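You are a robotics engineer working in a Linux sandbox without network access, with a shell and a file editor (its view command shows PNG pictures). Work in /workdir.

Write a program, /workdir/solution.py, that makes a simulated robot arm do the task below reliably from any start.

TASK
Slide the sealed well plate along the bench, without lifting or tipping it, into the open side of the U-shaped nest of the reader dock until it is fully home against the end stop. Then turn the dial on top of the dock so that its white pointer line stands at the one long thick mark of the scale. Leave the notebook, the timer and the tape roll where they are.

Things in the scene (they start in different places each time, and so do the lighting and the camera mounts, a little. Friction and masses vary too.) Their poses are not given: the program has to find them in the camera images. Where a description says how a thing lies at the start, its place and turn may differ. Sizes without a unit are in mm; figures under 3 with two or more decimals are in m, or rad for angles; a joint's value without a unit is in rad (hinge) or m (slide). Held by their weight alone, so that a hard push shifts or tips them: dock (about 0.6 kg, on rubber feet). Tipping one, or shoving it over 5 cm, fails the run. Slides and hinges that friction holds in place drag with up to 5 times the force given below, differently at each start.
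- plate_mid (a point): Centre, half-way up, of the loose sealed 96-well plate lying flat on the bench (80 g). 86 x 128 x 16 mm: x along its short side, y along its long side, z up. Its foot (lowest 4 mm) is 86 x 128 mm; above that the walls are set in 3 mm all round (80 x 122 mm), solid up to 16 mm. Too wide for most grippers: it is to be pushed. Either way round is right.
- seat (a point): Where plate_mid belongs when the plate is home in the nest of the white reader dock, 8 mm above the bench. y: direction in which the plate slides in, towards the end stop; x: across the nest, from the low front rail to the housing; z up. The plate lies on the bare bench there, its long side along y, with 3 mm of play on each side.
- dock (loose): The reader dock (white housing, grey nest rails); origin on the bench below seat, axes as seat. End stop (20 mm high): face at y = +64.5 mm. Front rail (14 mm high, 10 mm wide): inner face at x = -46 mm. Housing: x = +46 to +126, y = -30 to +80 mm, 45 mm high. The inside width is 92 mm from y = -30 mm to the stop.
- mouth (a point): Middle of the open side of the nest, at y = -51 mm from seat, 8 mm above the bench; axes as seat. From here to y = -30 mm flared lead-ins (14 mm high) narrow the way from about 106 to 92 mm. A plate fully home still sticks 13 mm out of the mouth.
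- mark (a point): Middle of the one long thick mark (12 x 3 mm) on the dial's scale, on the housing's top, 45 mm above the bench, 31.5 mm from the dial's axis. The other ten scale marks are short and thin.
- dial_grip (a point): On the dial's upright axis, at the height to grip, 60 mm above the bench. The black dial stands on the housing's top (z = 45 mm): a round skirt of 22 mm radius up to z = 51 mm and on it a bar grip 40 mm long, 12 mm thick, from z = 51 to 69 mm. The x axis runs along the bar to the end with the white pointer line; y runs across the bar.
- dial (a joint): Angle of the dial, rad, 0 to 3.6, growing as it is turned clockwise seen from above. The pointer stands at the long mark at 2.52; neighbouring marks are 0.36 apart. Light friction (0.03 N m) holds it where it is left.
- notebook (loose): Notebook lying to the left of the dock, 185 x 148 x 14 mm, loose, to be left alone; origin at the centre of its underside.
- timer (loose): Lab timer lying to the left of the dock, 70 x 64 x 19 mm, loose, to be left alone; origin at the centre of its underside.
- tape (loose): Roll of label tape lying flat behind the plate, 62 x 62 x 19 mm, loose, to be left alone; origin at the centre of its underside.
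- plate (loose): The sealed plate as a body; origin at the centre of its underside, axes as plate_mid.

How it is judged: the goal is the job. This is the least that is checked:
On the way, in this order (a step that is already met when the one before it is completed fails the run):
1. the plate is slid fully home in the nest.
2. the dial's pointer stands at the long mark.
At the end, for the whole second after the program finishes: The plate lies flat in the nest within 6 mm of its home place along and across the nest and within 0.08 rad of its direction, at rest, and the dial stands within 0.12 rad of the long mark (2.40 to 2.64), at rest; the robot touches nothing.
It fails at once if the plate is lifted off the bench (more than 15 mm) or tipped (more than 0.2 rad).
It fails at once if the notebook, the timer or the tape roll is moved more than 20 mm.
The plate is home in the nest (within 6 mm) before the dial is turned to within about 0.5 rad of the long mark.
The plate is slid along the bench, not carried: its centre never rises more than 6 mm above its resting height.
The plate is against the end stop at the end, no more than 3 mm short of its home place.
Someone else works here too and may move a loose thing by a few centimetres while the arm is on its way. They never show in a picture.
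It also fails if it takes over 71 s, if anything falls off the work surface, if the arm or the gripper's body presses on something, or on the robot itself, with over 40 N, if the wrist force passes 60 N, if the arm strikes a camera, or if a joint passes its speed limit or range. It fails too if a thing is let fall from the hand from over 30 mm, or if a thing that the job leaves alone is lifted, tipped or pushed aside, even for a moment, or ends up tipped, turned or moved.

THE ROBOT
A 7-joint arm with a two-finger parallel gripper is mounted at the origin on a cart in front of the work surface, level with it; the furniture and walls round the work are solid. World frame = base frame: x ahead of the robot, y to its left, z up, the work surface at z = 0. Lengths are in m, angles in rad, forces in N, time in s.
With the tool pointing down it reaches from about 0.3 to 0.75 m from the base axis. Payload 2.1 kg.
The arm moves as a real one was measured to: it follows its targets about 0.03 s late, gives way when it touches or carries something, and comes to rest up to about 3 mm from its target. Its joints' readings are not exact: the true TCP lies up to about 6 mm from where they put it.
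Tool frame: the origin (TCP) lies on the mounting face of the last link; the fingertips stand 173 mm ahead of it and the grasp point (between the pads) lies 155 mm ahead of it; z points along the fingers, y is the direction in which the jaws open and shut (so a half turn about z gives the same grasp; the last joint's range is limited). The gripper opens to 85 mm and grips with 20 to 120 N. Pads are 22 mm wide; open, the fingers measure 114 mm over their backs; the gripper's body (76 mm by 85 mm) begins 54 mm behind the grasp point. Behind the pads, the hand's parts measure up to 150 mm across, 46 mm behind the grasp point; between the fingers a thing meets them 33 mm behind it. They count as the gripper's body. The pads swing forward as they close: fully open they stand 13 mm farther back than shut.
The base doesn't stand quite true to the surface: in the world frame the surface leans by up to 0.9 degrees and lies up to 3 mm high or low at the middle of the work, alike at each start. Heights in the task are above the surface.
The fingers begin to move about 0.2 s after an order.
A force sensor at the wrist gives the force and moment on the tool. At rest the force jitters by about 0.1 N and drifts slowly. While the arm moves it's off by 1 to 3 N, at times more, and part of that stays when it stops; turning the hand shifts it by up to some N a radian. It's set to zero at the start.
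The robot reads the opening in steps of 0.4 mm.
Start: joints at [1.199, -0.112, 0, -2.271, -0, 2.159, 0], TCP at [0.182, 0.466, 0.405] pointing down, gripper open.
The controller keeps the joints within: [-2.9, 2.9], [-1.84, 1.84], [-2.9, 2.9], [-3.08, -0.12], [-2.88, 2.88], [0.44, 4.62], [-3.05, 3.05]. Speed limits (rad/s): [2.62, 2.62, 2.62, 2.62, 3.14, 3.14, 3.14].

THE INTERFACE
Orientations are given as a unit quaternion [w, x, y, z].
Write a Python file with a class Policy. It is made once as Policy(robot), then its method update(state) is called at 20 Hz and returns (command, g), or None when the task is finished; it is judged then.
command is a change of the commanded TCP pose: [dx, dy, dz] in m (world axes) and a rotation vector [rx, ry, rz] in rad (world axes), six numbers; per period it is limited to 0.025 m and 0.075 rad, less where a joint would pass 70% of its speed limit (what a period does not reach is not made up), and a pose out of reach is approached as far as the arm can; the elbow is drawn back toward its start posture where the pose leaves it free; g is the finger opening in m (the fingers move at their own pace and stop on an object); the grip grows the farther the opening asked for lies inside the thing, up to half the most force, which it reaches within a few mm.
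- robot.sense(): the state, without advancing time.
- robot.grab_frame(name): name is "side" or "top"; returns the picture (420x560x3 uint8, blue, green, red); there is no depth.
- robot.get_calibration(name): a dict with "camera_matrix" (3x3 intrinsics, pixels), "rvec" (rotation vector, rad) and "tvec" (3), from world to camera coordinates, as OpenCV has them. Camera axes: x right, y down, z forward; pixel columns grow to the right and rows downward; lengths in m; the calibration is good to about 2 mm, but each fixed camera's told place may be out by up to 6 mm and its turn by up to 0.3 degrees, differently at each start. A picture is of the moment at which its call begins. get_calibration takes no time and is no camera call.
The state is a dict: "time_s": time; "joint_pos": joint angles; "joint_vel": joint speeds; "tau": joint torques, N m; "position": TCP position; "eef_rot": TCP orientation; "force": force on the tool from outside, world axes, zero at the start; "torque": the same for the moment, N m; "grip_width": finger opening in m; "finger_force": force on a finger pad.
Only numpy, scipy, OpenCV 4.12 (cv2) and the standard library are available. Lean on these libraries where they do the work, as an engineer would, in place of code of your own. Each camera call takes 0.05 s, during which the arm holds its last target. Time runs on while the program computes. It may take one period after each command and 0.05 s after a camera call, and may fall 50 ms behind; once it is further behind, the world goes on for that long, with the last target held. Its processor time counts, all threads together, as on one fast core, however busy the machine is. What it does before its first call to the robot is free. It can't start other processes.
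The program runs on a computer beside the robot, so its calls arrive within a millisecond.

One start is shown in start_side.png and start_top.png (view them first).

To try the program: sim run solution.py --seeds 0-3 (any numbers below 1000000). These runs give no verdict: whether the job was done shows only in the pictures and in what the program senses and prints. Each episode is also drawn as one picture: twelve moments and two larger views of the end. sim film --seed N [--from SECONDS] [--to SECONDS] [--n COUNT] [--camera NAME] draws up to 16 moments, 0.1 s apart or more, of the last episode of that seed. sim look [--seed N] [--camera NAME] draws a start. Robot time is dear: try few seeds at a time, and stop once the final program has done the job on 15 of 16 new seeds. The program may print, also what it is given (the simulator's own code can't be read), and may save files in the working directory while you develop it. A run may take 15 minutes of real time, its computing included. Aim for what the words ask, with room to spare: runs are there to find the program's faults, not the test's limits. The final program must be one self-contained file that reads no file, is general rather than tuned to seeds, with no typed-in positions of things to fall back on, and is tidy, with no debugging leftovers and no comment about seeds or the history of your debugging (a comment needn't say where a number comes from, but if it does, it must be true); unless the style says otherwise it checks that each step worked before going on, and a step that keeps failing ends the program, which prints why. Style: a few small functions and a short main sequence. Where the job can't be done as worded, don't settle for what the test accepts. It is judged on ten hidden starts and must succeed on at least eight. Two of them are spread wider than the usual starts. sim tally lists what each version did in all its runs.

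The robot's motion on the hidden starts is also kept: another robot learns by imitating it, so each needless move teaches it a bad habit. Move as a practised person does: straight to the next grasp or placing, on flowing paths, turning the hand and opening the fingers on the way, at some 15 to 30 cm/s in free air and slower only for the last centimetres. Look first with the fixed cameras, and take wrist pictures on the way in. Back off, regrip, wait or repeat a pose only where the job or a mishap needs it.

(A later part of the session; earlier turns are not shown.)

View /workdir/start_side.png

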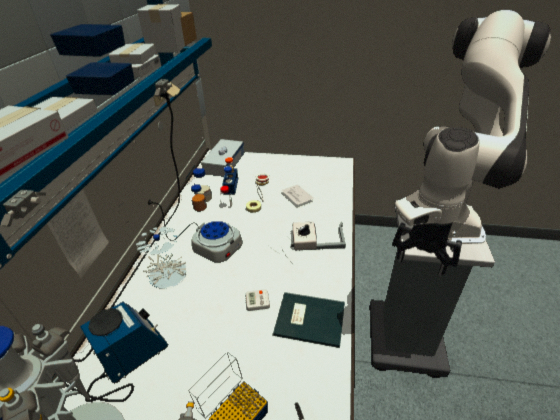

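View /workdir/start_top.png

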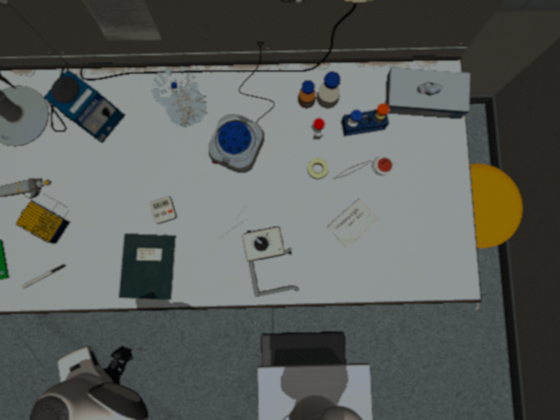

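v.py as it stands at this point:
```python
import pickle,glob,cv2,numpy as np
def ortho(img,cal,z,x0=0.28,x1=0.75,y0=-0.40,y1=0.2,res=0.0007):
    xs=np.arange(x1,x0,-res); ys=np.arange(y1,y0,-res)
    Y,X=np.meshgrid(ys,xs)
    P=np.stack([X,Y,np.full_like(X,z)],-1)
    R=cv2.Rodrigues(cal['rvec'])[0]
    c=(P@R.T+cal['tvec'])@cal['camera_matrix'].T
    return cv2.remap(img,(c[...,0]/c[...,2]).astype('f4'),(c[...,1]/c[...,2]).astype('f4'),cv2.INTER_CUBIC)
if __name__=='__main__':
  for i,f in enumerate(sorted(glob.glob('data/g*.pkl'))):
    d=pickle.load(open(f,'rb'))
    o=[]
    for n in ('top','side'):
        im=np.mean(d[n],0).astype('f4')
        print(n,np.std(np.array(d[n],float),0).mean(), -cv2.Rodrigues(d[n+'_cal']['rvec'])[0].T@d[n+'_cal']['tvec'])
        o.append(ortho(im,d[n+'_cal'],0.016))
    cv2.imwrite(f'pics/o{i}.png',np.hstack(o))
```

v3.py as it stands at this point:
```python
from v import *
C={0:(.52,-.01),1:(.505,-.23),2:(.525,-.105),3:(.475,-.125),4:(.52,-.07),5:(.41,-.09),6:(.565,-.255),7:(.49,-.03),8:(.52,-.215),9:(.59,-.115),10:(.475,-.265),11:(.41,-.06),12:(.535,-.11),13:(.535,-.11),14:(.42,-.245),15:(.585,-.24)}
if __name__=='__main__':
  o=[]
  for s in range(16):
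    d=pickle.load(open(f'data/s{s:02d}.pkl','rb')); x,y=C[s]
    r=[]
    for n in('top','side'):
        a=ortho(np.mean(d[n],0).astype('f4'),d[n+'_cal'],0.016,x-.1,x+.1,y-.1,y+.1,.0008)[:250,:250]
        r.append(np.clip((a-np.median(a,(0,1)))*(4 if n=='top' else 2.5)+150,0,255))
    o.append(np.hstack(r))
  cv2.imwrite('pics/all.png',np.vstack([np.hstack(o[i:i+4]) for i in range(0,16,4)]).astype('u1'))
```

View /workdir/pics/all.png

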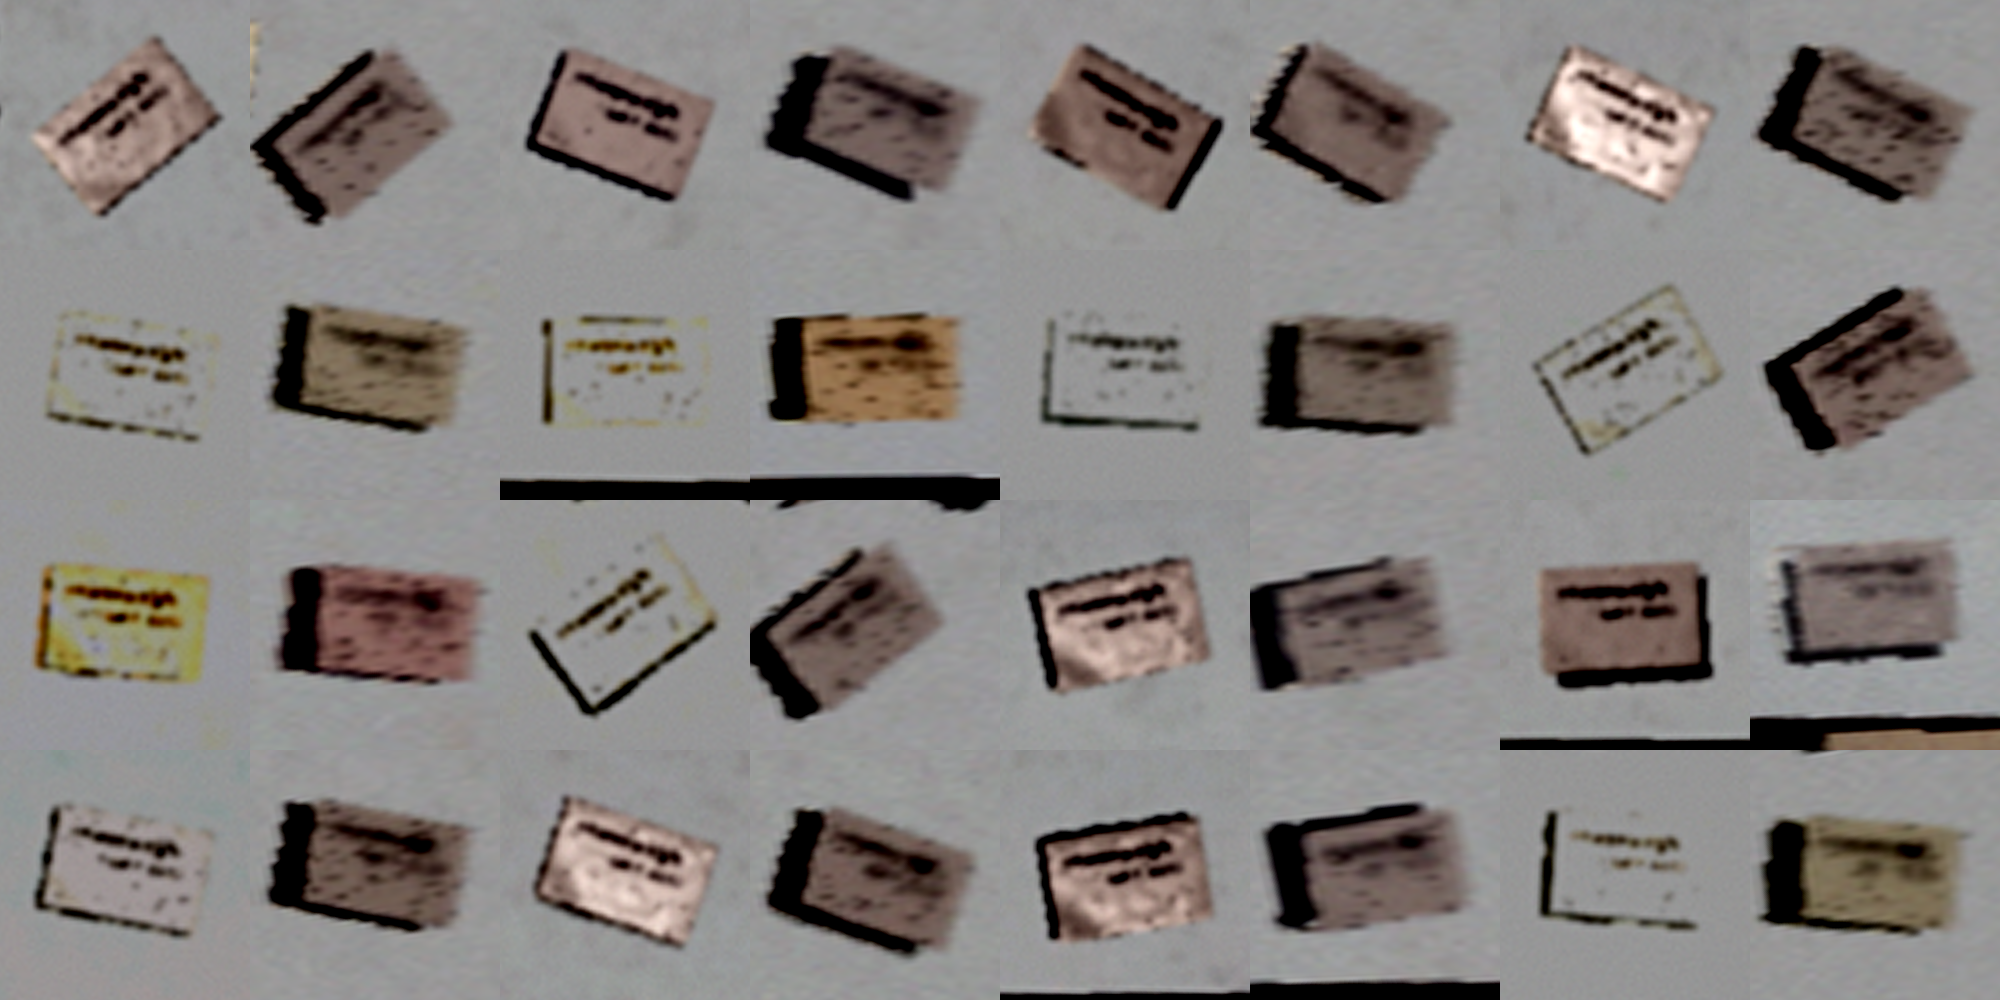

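```bash
cd /workdir; cat > v4.py <<'E'
from v import *
D={0:(240,133),1:(175,107),2:(215,98),3:(270,105),4:(246,140),5:(206,166),6:(259,160),7:(229,110),8:(202,131),9:(261,155),10:(238,122),11:(203,183),12:(189,157),13:(199,158),14:(296,153),15:(196,141)}
D={k:(.85-.002*v[1],.65-.002*v[0]) for k,v in D.items()}
if __name__=='__main__':
 for n in('top','side'):
  o=[]
  for s in range(16):
    d=pickle.load(open(f'data/s{s:02d}.pkl','rb')); x,y=D[s]; c=d[n+'_cal']
    u,v=cv2.projectPoints(np.array([[x-.05,y-.01,.02]]),c['rvec'],c['tvec'],c['camera_matrix'],None)[0].ravel().astype(int)
    im=np.mean(d[n],0)
    h=40
    a=im[v-h:v+h,u-h:u+h]
    o.append(cv2.resize(np.clip(a*1.3,0,255).astype('u1'),None,fx=6,fy=6,interpolation=cv2.INTER_NEAREST))
  cv2.imwrite(f'pics/d{n}.png',np.vstack([np.hstack(o[i:i+4]) for i in range(0,16,4)]).astype('u1'))
E
python3 v4.py
```

View /workdir/pics/dtop.png

View /workdir/pics/dside.png

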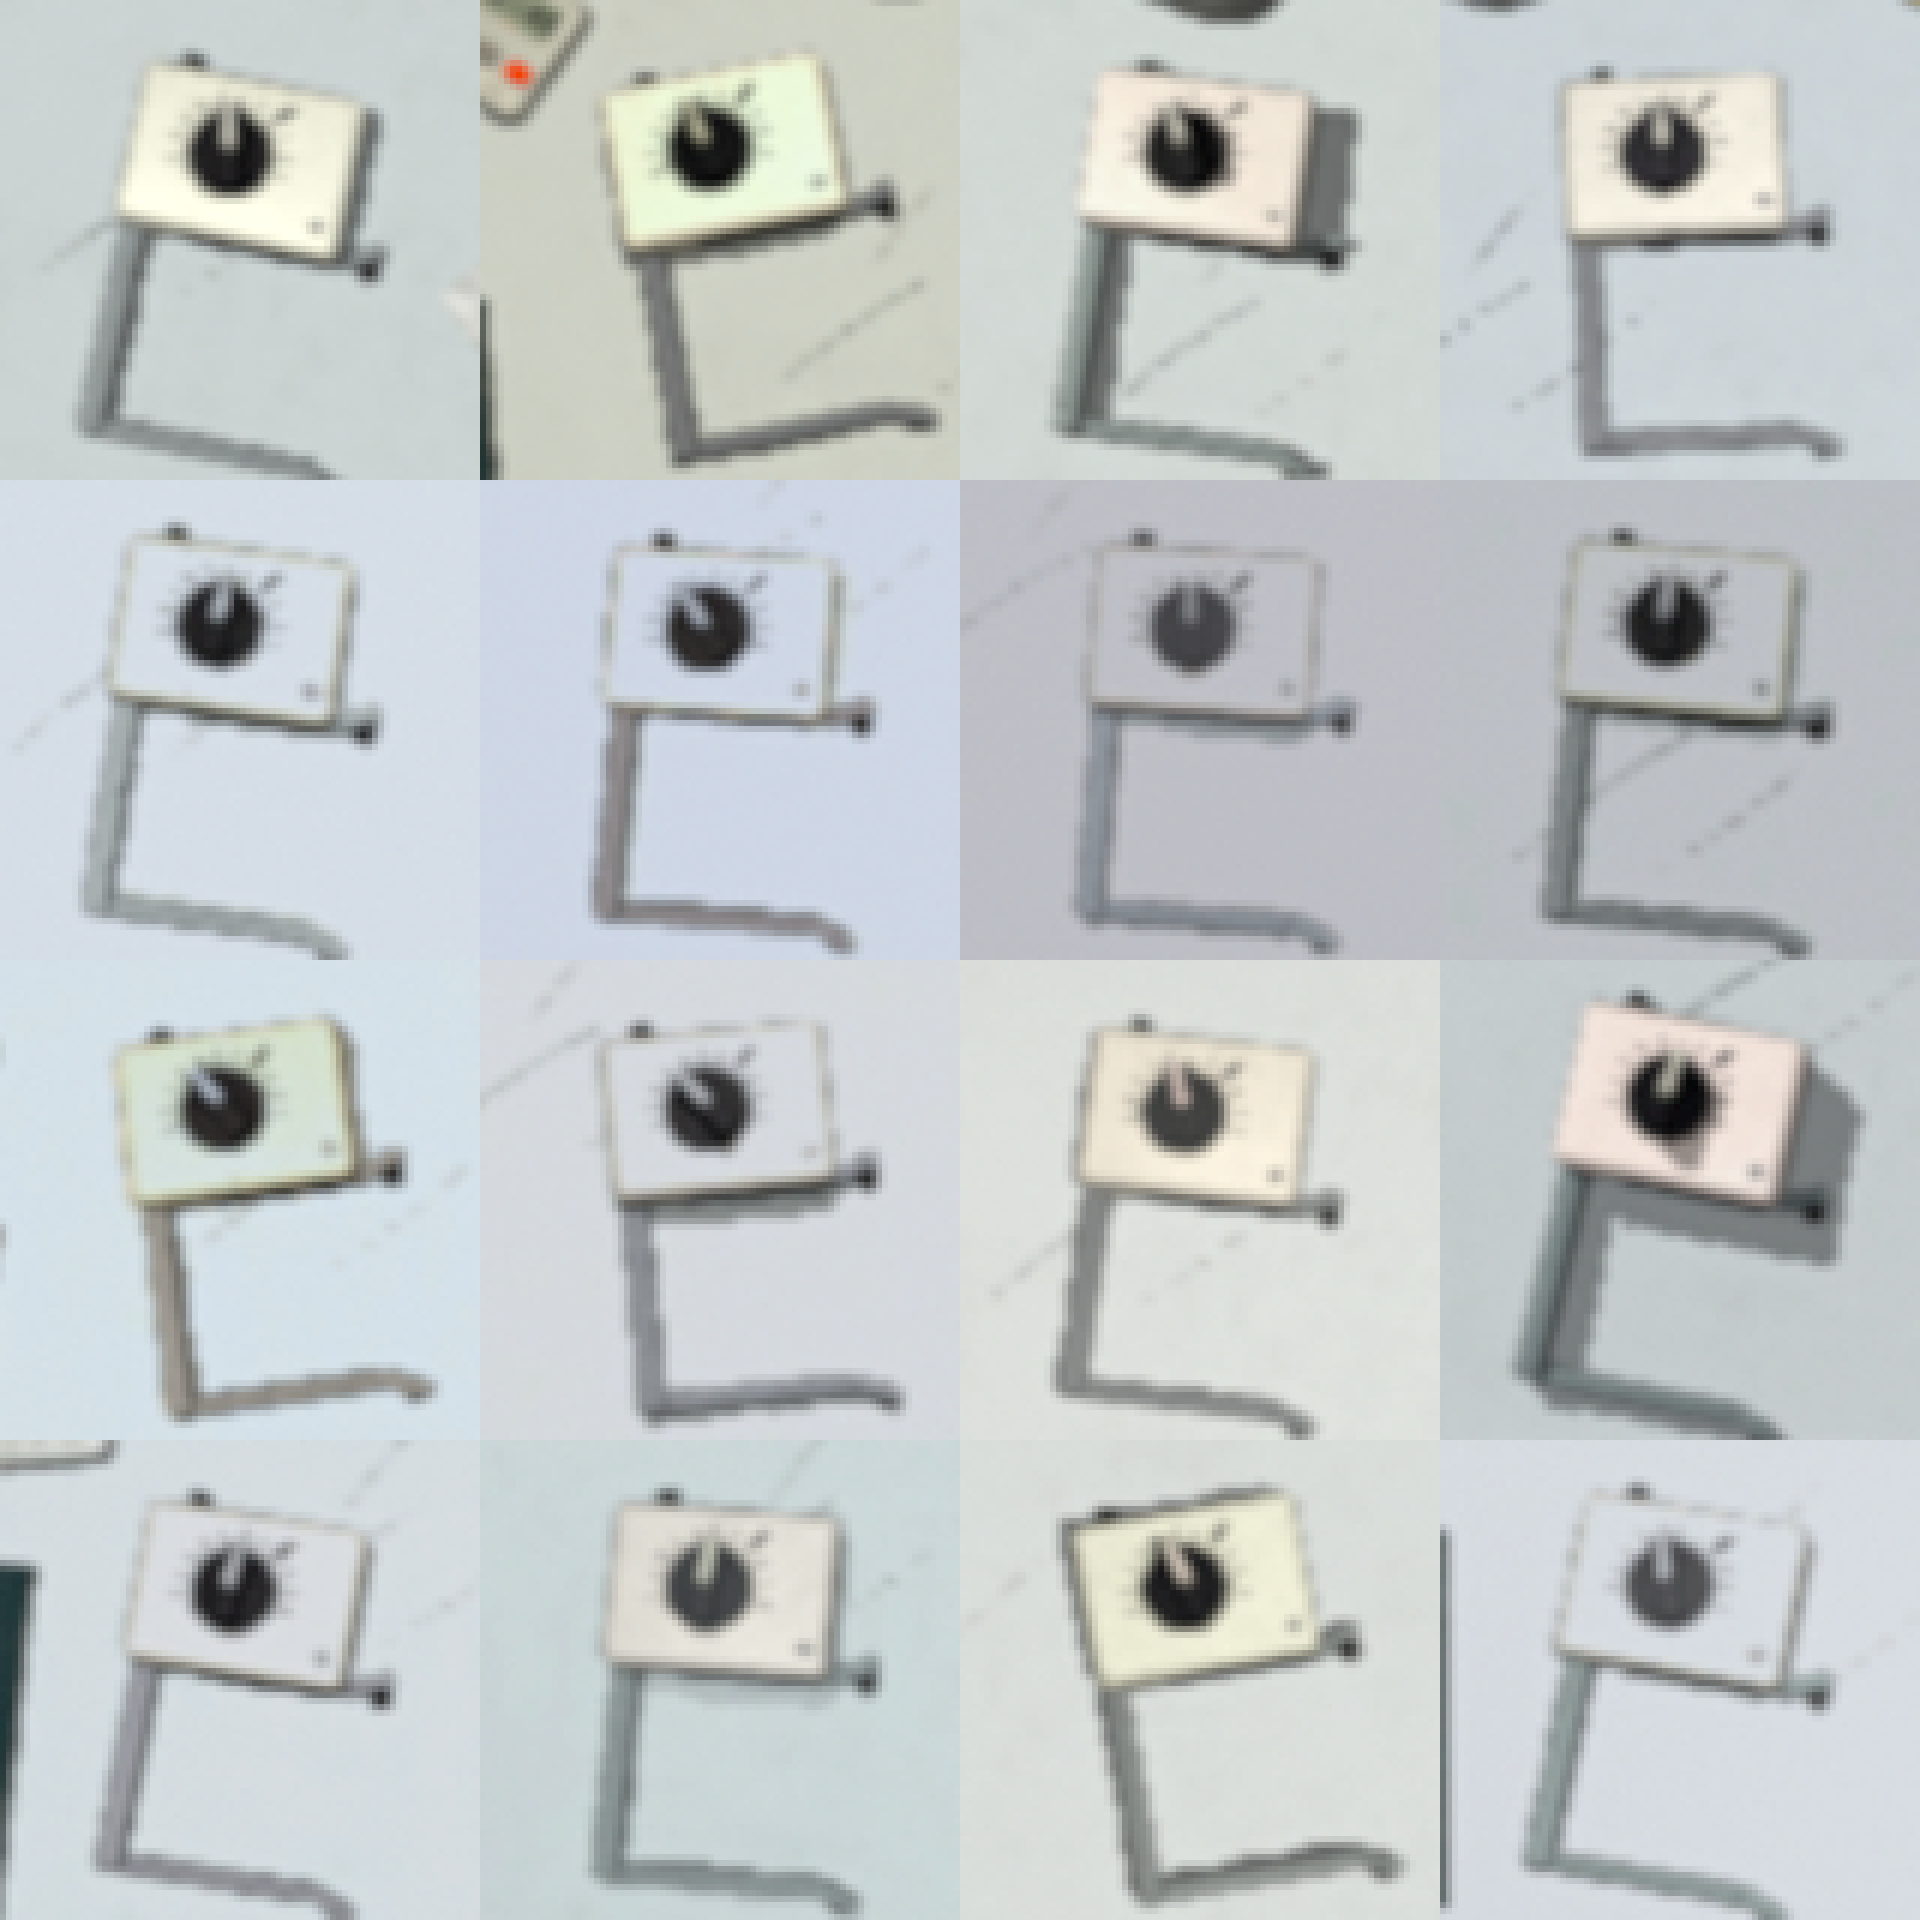

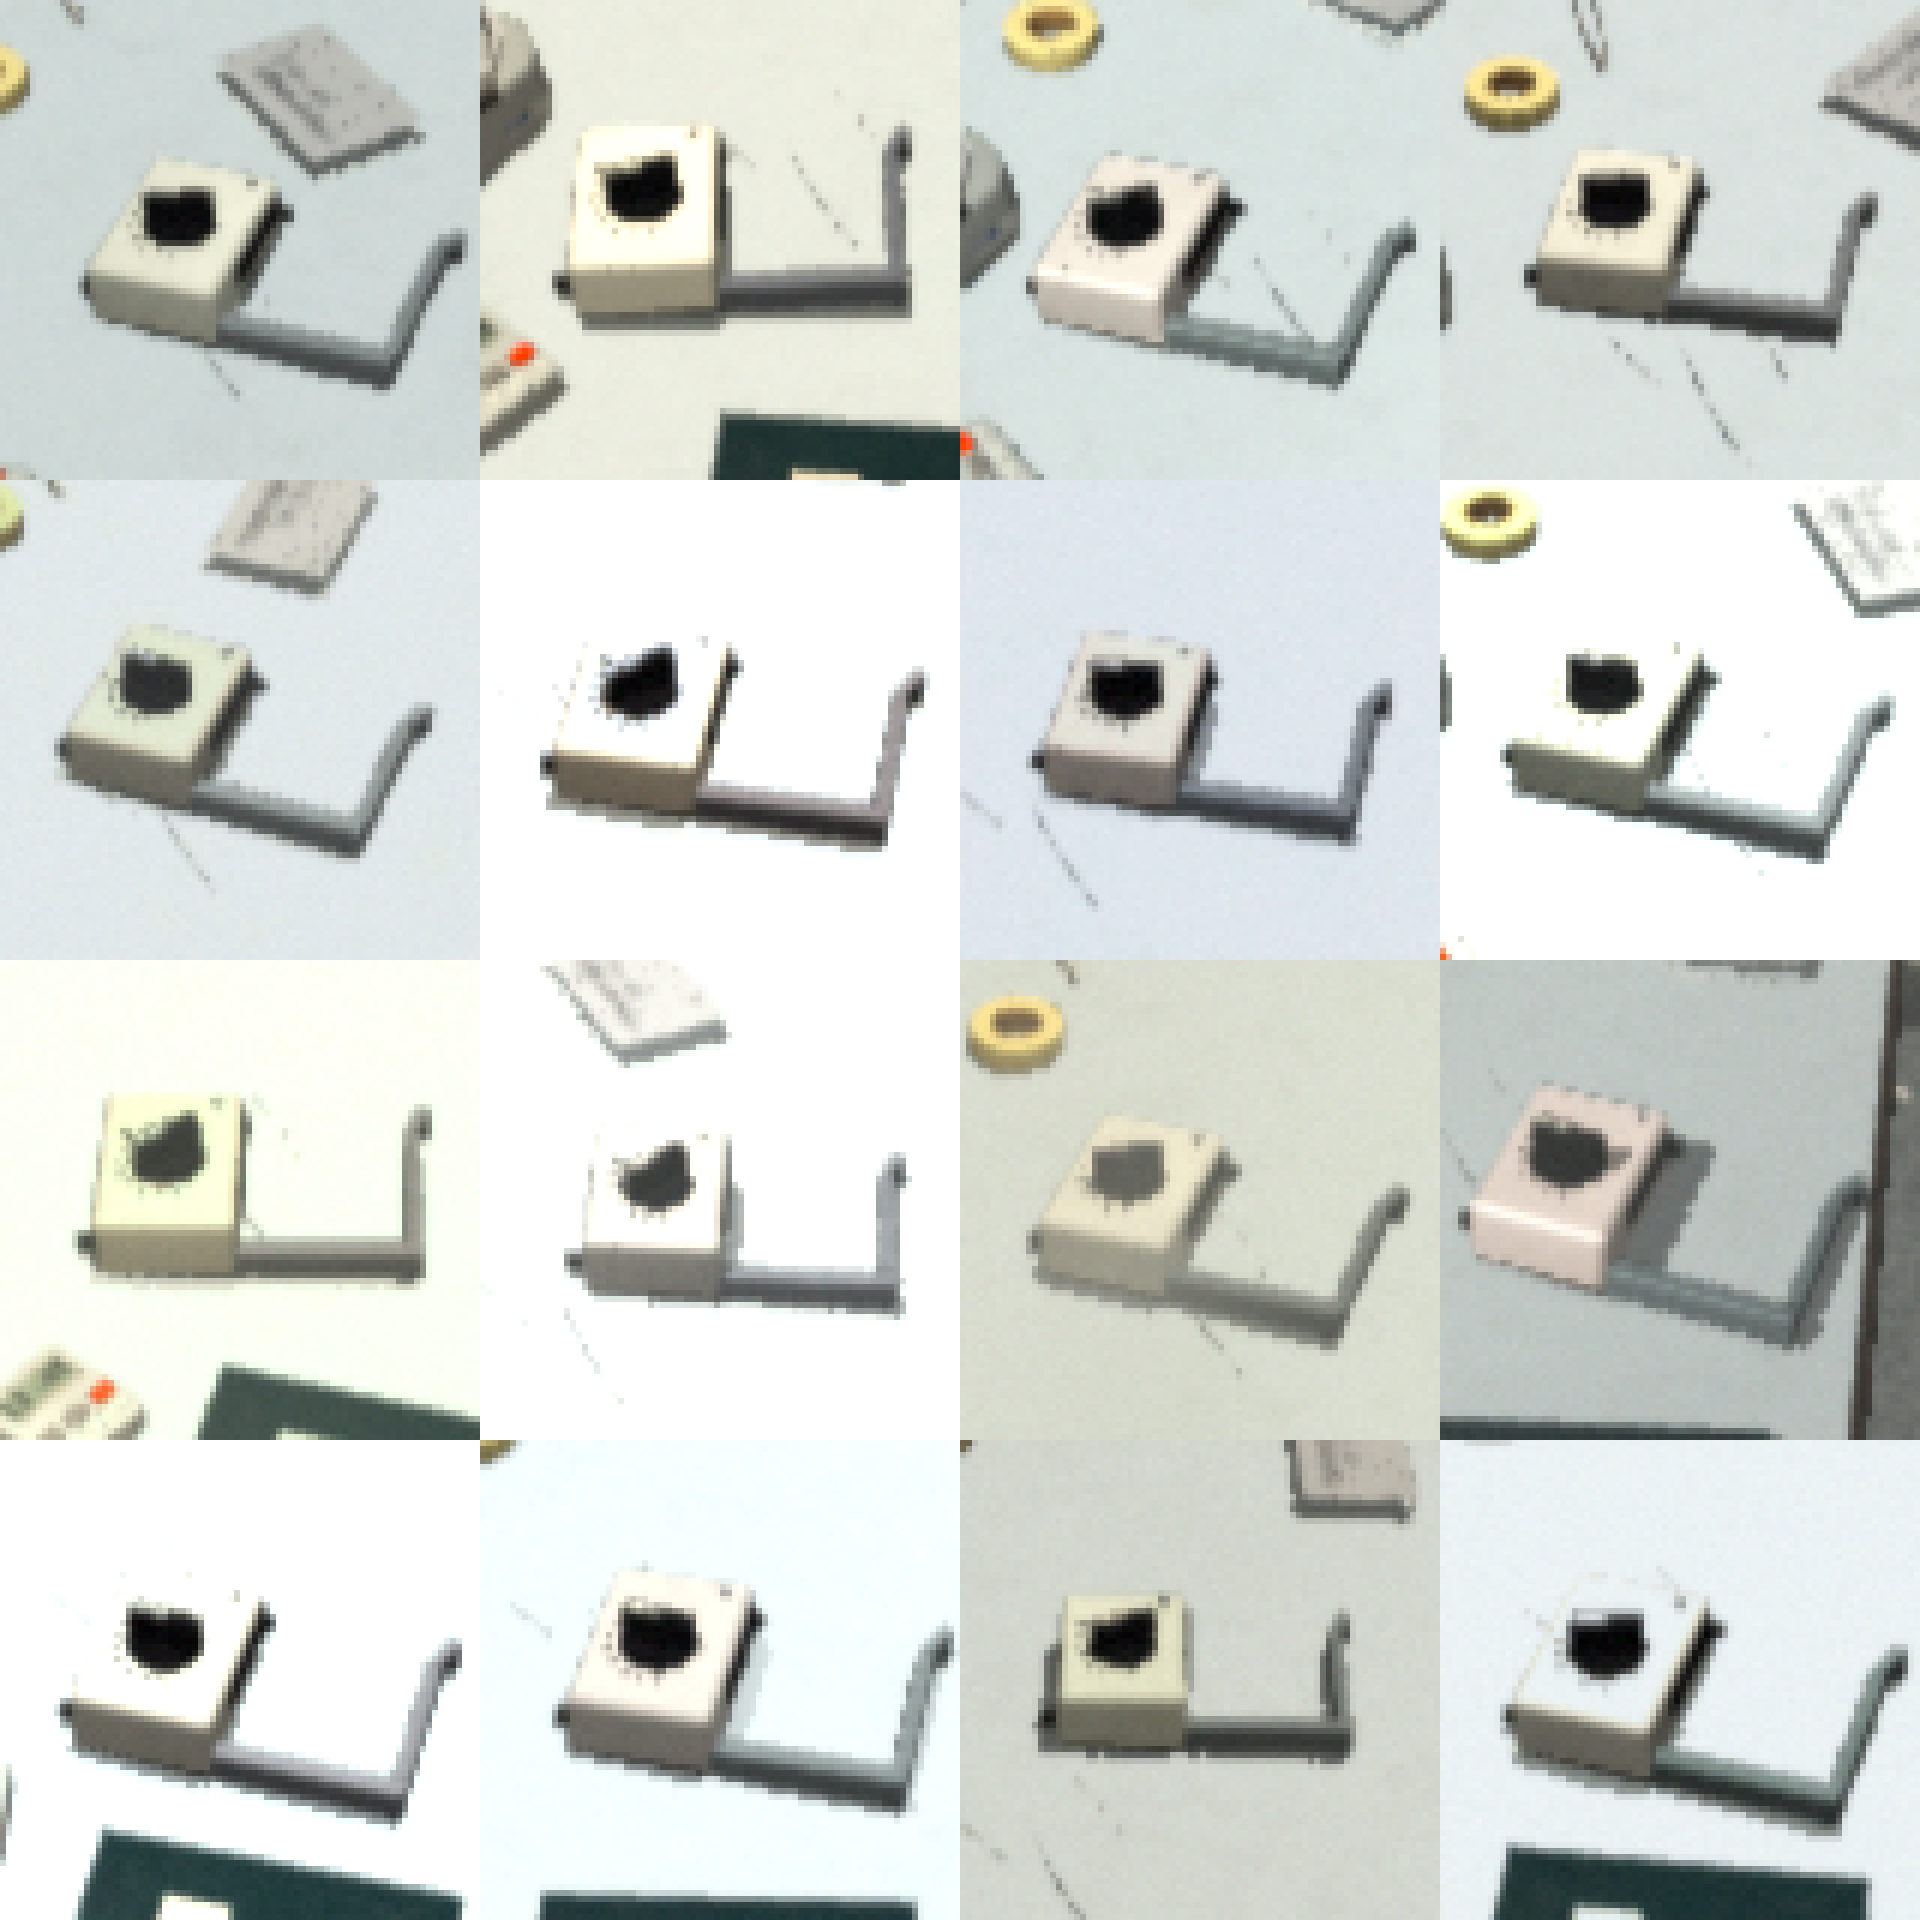

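```bash
cd /workdir; python3 -c "import scipy;print(scipy.__version__)"; cat > vis.py <<'E'
import cv2
import numpy as np
from scipy.optimize import least_squares

def rot(a):
    return np.array([[np.cos(a), -np.sin(a)], [np.sin(a), np.cos(a)]])

def place(pose, points):
    return np.asarray(points) @ rot(pose[2]).T + pose[:2]

def rect(x0, x1, y0, y1):
    return np.array([[x0, y0], [x1, y0], [x1, y1], [x0, y1]]) / 1000

DIAL = np.array([0.086, 0.032])
MARK = -0.72
CIRCLE = np.array([rot(a)[:, 0] for a in np.arange(16) * np.pi / 8])
LEAD = np.array([[53,-51],[62.5,-48],[56,-28],[46,-30]])/1000
PLATE = [(rect(-43, 43, -64, 64), 0, .004, 'foot'), (rect(-40, 40, -61, 61), .004, .016, 'plate')]
DOCK = [(LEAD, 0, .014, 'rail'), ((LEAD*[-1,1])[::-1], 0, .014, 'rail'),
        (rect(-56,-46,-30,64.5), 0, .014, 'rail'), (rect(46,126,-30,80), 0, .045, 'housing'), (rect(-56,46,64.5,78), 0, .020, 'rail')]
def dial_parts(a):
    return [(DIAL + .022*CIRCLE, .045, .051, 'black'),
            (place([*DIAL, MARK], rect(25.5,37.5,-1.5,1.5)), .045,.045,'black'),
            (place([*DIAL, a], rect(-20,20,-6,6)), .051,.069,'black'),
            (place([*DIAL, a], rect(2,20,-2,2)), .069,.069,'white')]

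class View:
    def __init__(self, image, cal):
        self.image = image.astype(np.float32)
        R = cv2.Rodrigues(np.asarray(cal['rvec'],float))[0]
        self.P = cal['camera_matrix'] @ np.c_[R, cal['tvec']]
        self.eye = -R.T @ cal['tvec']
    def project(self, xy, z):
        h = xy @ self.P[:, :2].T + (z * self.P[:, 2] + self.P[:, 3])
        return h[..., :2] / h[..., 2:]
    def sample(self, xy, z):
        return cv2.remap(self.image, self.project(xy, z).astype(np.float32), None, cv2.INTER_LINEAR)

S=4
def faces(view, parts, pose, shadow):
    out=[]; sh=[]
    for outline, z0, z1, name in parts:
        xy = place(pose, outline)
        low, high = view.project(xy, z0), view.project(xy, z1)
        if z0 < .04:
            sh.append(('shadow', cv2.convexHull(view.project(np.r_[xy+z0*shadow, xy+z1*shadow], 0).astype('f4'))[:,0]))
        if name == 'black' or z0==z1:
            out.append((name, cv2.convexHull(np.r_[low,high].astype('f4'))[:,0])); continue
        for i in range(4):
            j=(i+1)%4
            e=xy[j]-xy[i]; v=view.eye[:2]-xy[i]
            if e[1]*v[0]-e[0]*v[1]>0:
                out.append((name+str(i%2), np.array([low[i],low[j],high[j],high[i]])))
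        out.append((name, high))
    return sh+out

def render(fs, corner, size, names, blur):
    w,h=size
    lab=np.zeros((h*S,w*S),np.uint8)
    for n,p in fs:
        k=names.setdefault(n,len(names)+1)
        cv2.fillConvexPoly(lab, np.int32(((p-corner+.5)*S-.5)*16+.5), k, cv2.LINE_8, 4)
    K=len(names)+1
    cov=np.stack([cv2.GaussianBlur(cv2.resize(cv2.compare(lab,k,cv2.CMP_EQ),(w,h),interpolation=cv2.INTER_AREA).astype('f4'),(5,5),blur).ravel() for k in range(K)],1)/255
    return cov

def fit(view, model, p0, steps, blur, margin=4, iters=6, dbg=None):
    fs=model(np.array(p0))
    pts=np.vstack([p for n,p in fs if n!='shadow'])
    corner=np.floor(pts.min(0)).astype(int)-margin; far=np.ceil(pts.max(0)).astype(int)+margin
    size=far-corner
    obs=view.image[corner[1]:far[1],corner[0]:far[0]].reshape(-1,3)
    names={}
    p=np.array(p0,float); w=np.ones(len(obs),'f4')
    for it in range(iters):
        A=render(model(p),corner,size,names,blur)
        for _ in range(2):
            Aw=A*w[:,None]
            col=np.linalg.solve(Aw.T@A+.05*np.eye(A.shape[1]),Aw.T@obs+.05*obs.mean(0))
            r=obs-A@col
            e=(r**2).mean(1)
            w=(1/(1+e/(10.**2))).astype('f4')
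        J=[]
        for i,s in enumerate(steps):
            d=np.zeros(len(p)); d[i]=s
            a=render(model(p+d),corner,size,names,blur)[:,:len(col)]; b=render(model(p-d),corner,size,names,blur)[:,:len(col)]
            J.append(((a-b)@col/2).ravel())
        J=np.array(J).T; W=np.repeat(w,3)
        if len(steps)==0: break
        dp=np.linalg.solve((J.T*W)@J+10*np.eye(len(steps)),(J.T*W)@r.ravel())
        p[:len(steps)]+=np.clip(1.4*dp,-3,3)*steps
    if dbg is not None: dbg.append(np.hstack([obs.reshape(size[1],size[0],3),(A@col).reshape(size[1],size[0],3),128+2*r.reshape(size[1],size[0],3)]))
    return p, np.log1p(e/100).mean()
E
cat > t1.py <<'E'
from vis import *
import pickle,time
from v4 import D
from v3 import C
np.set_printoptions(precision=4,suppress=True,linewidth=200)
def tile(L,f,n=4,z=3):
    H=max(a.shape[0] for a in L);W=max(a.shape[1] for a in L)
    L=[np.pad(np.clip(a,0,255),((0,H-a.shape[0]),(0,W-a.shape[1]),(0,0))) for a in L]
    while len(L)%n: L.append(L[0]*0)
    cv2.imwrite(f,cv2.resize(np.vstack([np.hstack(L[i:i+n]) for i in range(0,len(L),n)]).astype('u1'),None,fx=z,fy=z,interpolation=cv2.INTER_NEAREST))
Y={0:-.2,1:.17,2:-.1,3:.03,4:-.13,5:-.07,6:-.04,7:-.06,8:.1,9:.08,10:-.12,11:-.22,12:-.12,13:-.07,14:.16,15:-.17}
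if __name__=='__main__':
  dbg=[];db2=[];res={}
  for s in range(16):
    d=pickle.load(open(f'data/s{s:02d}.pkl','rb'))
    top=View(d['top'][0],d['top_cal']); side=View(d['side'][0],d['side_cal'])
    dial=np.array(D[s]); dial=dial+(top.eye[:2]-dial)*.035/1.38
    p=np.r_[dial-rot(Y[s])@DIAL,Y[s],0,0,.2]
    m=lambda v:(lambda p:faces(v,DOCK+dial_parts(p[5]),p,p[3:5]))
    t=time.time()
    st=[.0015,.0015,.02,.08,.08,.1]
    p,c=fit(top,m(top),p,st[:3],.8,iters=3)
    g=[(a,b) for a in(-.6,-.2,.2,.6) for b in(-.6,-.2,.2,.6)]
    p[3:5]=min(g,key=lambda g:fit(top,m(top),np.r_[p[:3],g,p[5]],[],.8,iters=1)[1])
    p,c=fit(top,m(top),p,st,.8,iters=8,dbg=dbg)
    q,c2=fit(side,m(side),p,st[:3],.6,iters=8,dbg=db2)
    print(s,p,q[:3]-p[:3],round(c,3),round(c2,3),round(time.time()-t,2)); res[s]=(p,q)
  tile(dbg,'pics/a.png',3);tile(db2,'pics/b.png',3); pickle.dump(res,open('data/dock.pk','wb'))
  for z in (.014,.045,.069):
    X,Yy=np.meshgrid(np.arange(.14,-.08,-.0004),np.arange(.1,-.07,-.0004),indexing='ij')
    acc=0
    for s in range(16):
        d=pickle.load(open(f'data/s{s:02d}.pkl','rb')); top=View(np.mean(d['top'],0),d['top_cal'])
        p=res[s][0]; g=np.stack([X,Yy],-1)
        if z>.06: g=(g-DIAL)@rot(p[5]).T+DIAL
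        acc=acc+top.sample(place(p,g),z)/16
    acc=np.clip(acc*1.3,0,255).astype('u1')
    for o,z0,z1,n in DOCK+dial_parts(0):
        if abs(z1-z)<.008: cv2.polylines(acc,[np.int32(np.c_[.1-o[:,1],.14-o[:,0]]/.0004+.5)],True,(0,0,255))
    cv2.imwrite(f'pics/m{int(z*1000)}.png',acc)
  cv2.imwrite('pics/m.png',cv2.resize(np.hstack([cv2.imread(f'pics/m{z}.png') for z in(14,45,69)]),None,fx=1.5,fy=1.5))
E
python3 t1.py
```

View /workdir/pics/m.png

View /workdir/pics/a.png

```text
1.16.1
0 [ 0.4864  0.1554 -0.2015 -0.0521 -0.1411  0.0721] [-0.0064  0.0042  0.0253] 0.278 0.494 3.06
1 [ 0.5487  0.2495  0.1731 -0.1366  0.1782  0.0206] [-0.0004 -0.0035 -0.0265] 0.267 0.855 2.64
2 [ 0.5567  0.2012 -0.1749 -0.0581 -0.3999  0.4196] [0.0011 0.0044 0.0188] 0.35 0.387 1.87
3 [0.5477 0.0756 0.0209 0.2457 0.1717 0.0424] [ 0.0012 -0.0042  0.0244] 0.279 0.414 1.6
4 [ 0.4763  0.1421 -0.1854  0.2083  0.136  -0.0835] [ 0.0069 -0.0024  0.0318] 0.246 0.257 2.31
5 [ 0.4238  0.2121 -0.099   0.1816  0.1862  0.4763] [ 0.0018 -0.003   0.0269] 0.231 0.393 2.26
6 [ 0.4385  0.1031 -0.0622 -0.1628  0.1384  0.0933] [0.0003 0.0008 0.0033] 0.153 0.344 2.3
7 [ 0.5352  0.1694 -0.1161 -0.0762  0.1943 -0.0654] [-0.0004 -0.0018  0.0187] 0.212 0.396 2.65
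8 [0.5001 0.2032 0.1047 0.0743 0.2226 0.4046] [-0.0028 -0.0045 -0.0417] 0.225 0.607 2.73
9 [ 0.4527  0.0872  0.0935 -0.2265 -0.0586  0.5303] [-0.0023  0.0077  0.0326] 0.244 0.449 2.46
10 [ 0.5101  0.1537 -0.1529  0.0619  0.1837  0.1744] [0.0001 0.0026 0.0147] 0.235 0.215 2.76
11 [ 0.3901  0.2274 -0.1962 -0.5538 -0.5238 -0.1071] [ 0.0062 -0.0041  0.0052] 0.54 1.12 2.93
12 [ 0.4406  0.2499 -0.1411  0.0187 -0.0698 -0.2174] [ 0.0009 -0.0057  0.0247] 0.227 0.502 2.07
13 [ 0.4408  0.2263 -0.1044 -0.2257  0.2472 -0.1807] [-0.0072 -0.008   0.0241] 0.255 0.368 2.58
14 [0.4583 0.0154 0.1349 0.2028 0.1398 0.1683] [ 0.0067 -0.0075  0.0202] 0.269 0.413 2.54
15 [ 0.4722  0.2396 -0.1944  0.1159 -0.0933  0.1185] [-0.0024 -0.0025  0.0228] 0.158 0.37 2.36
```

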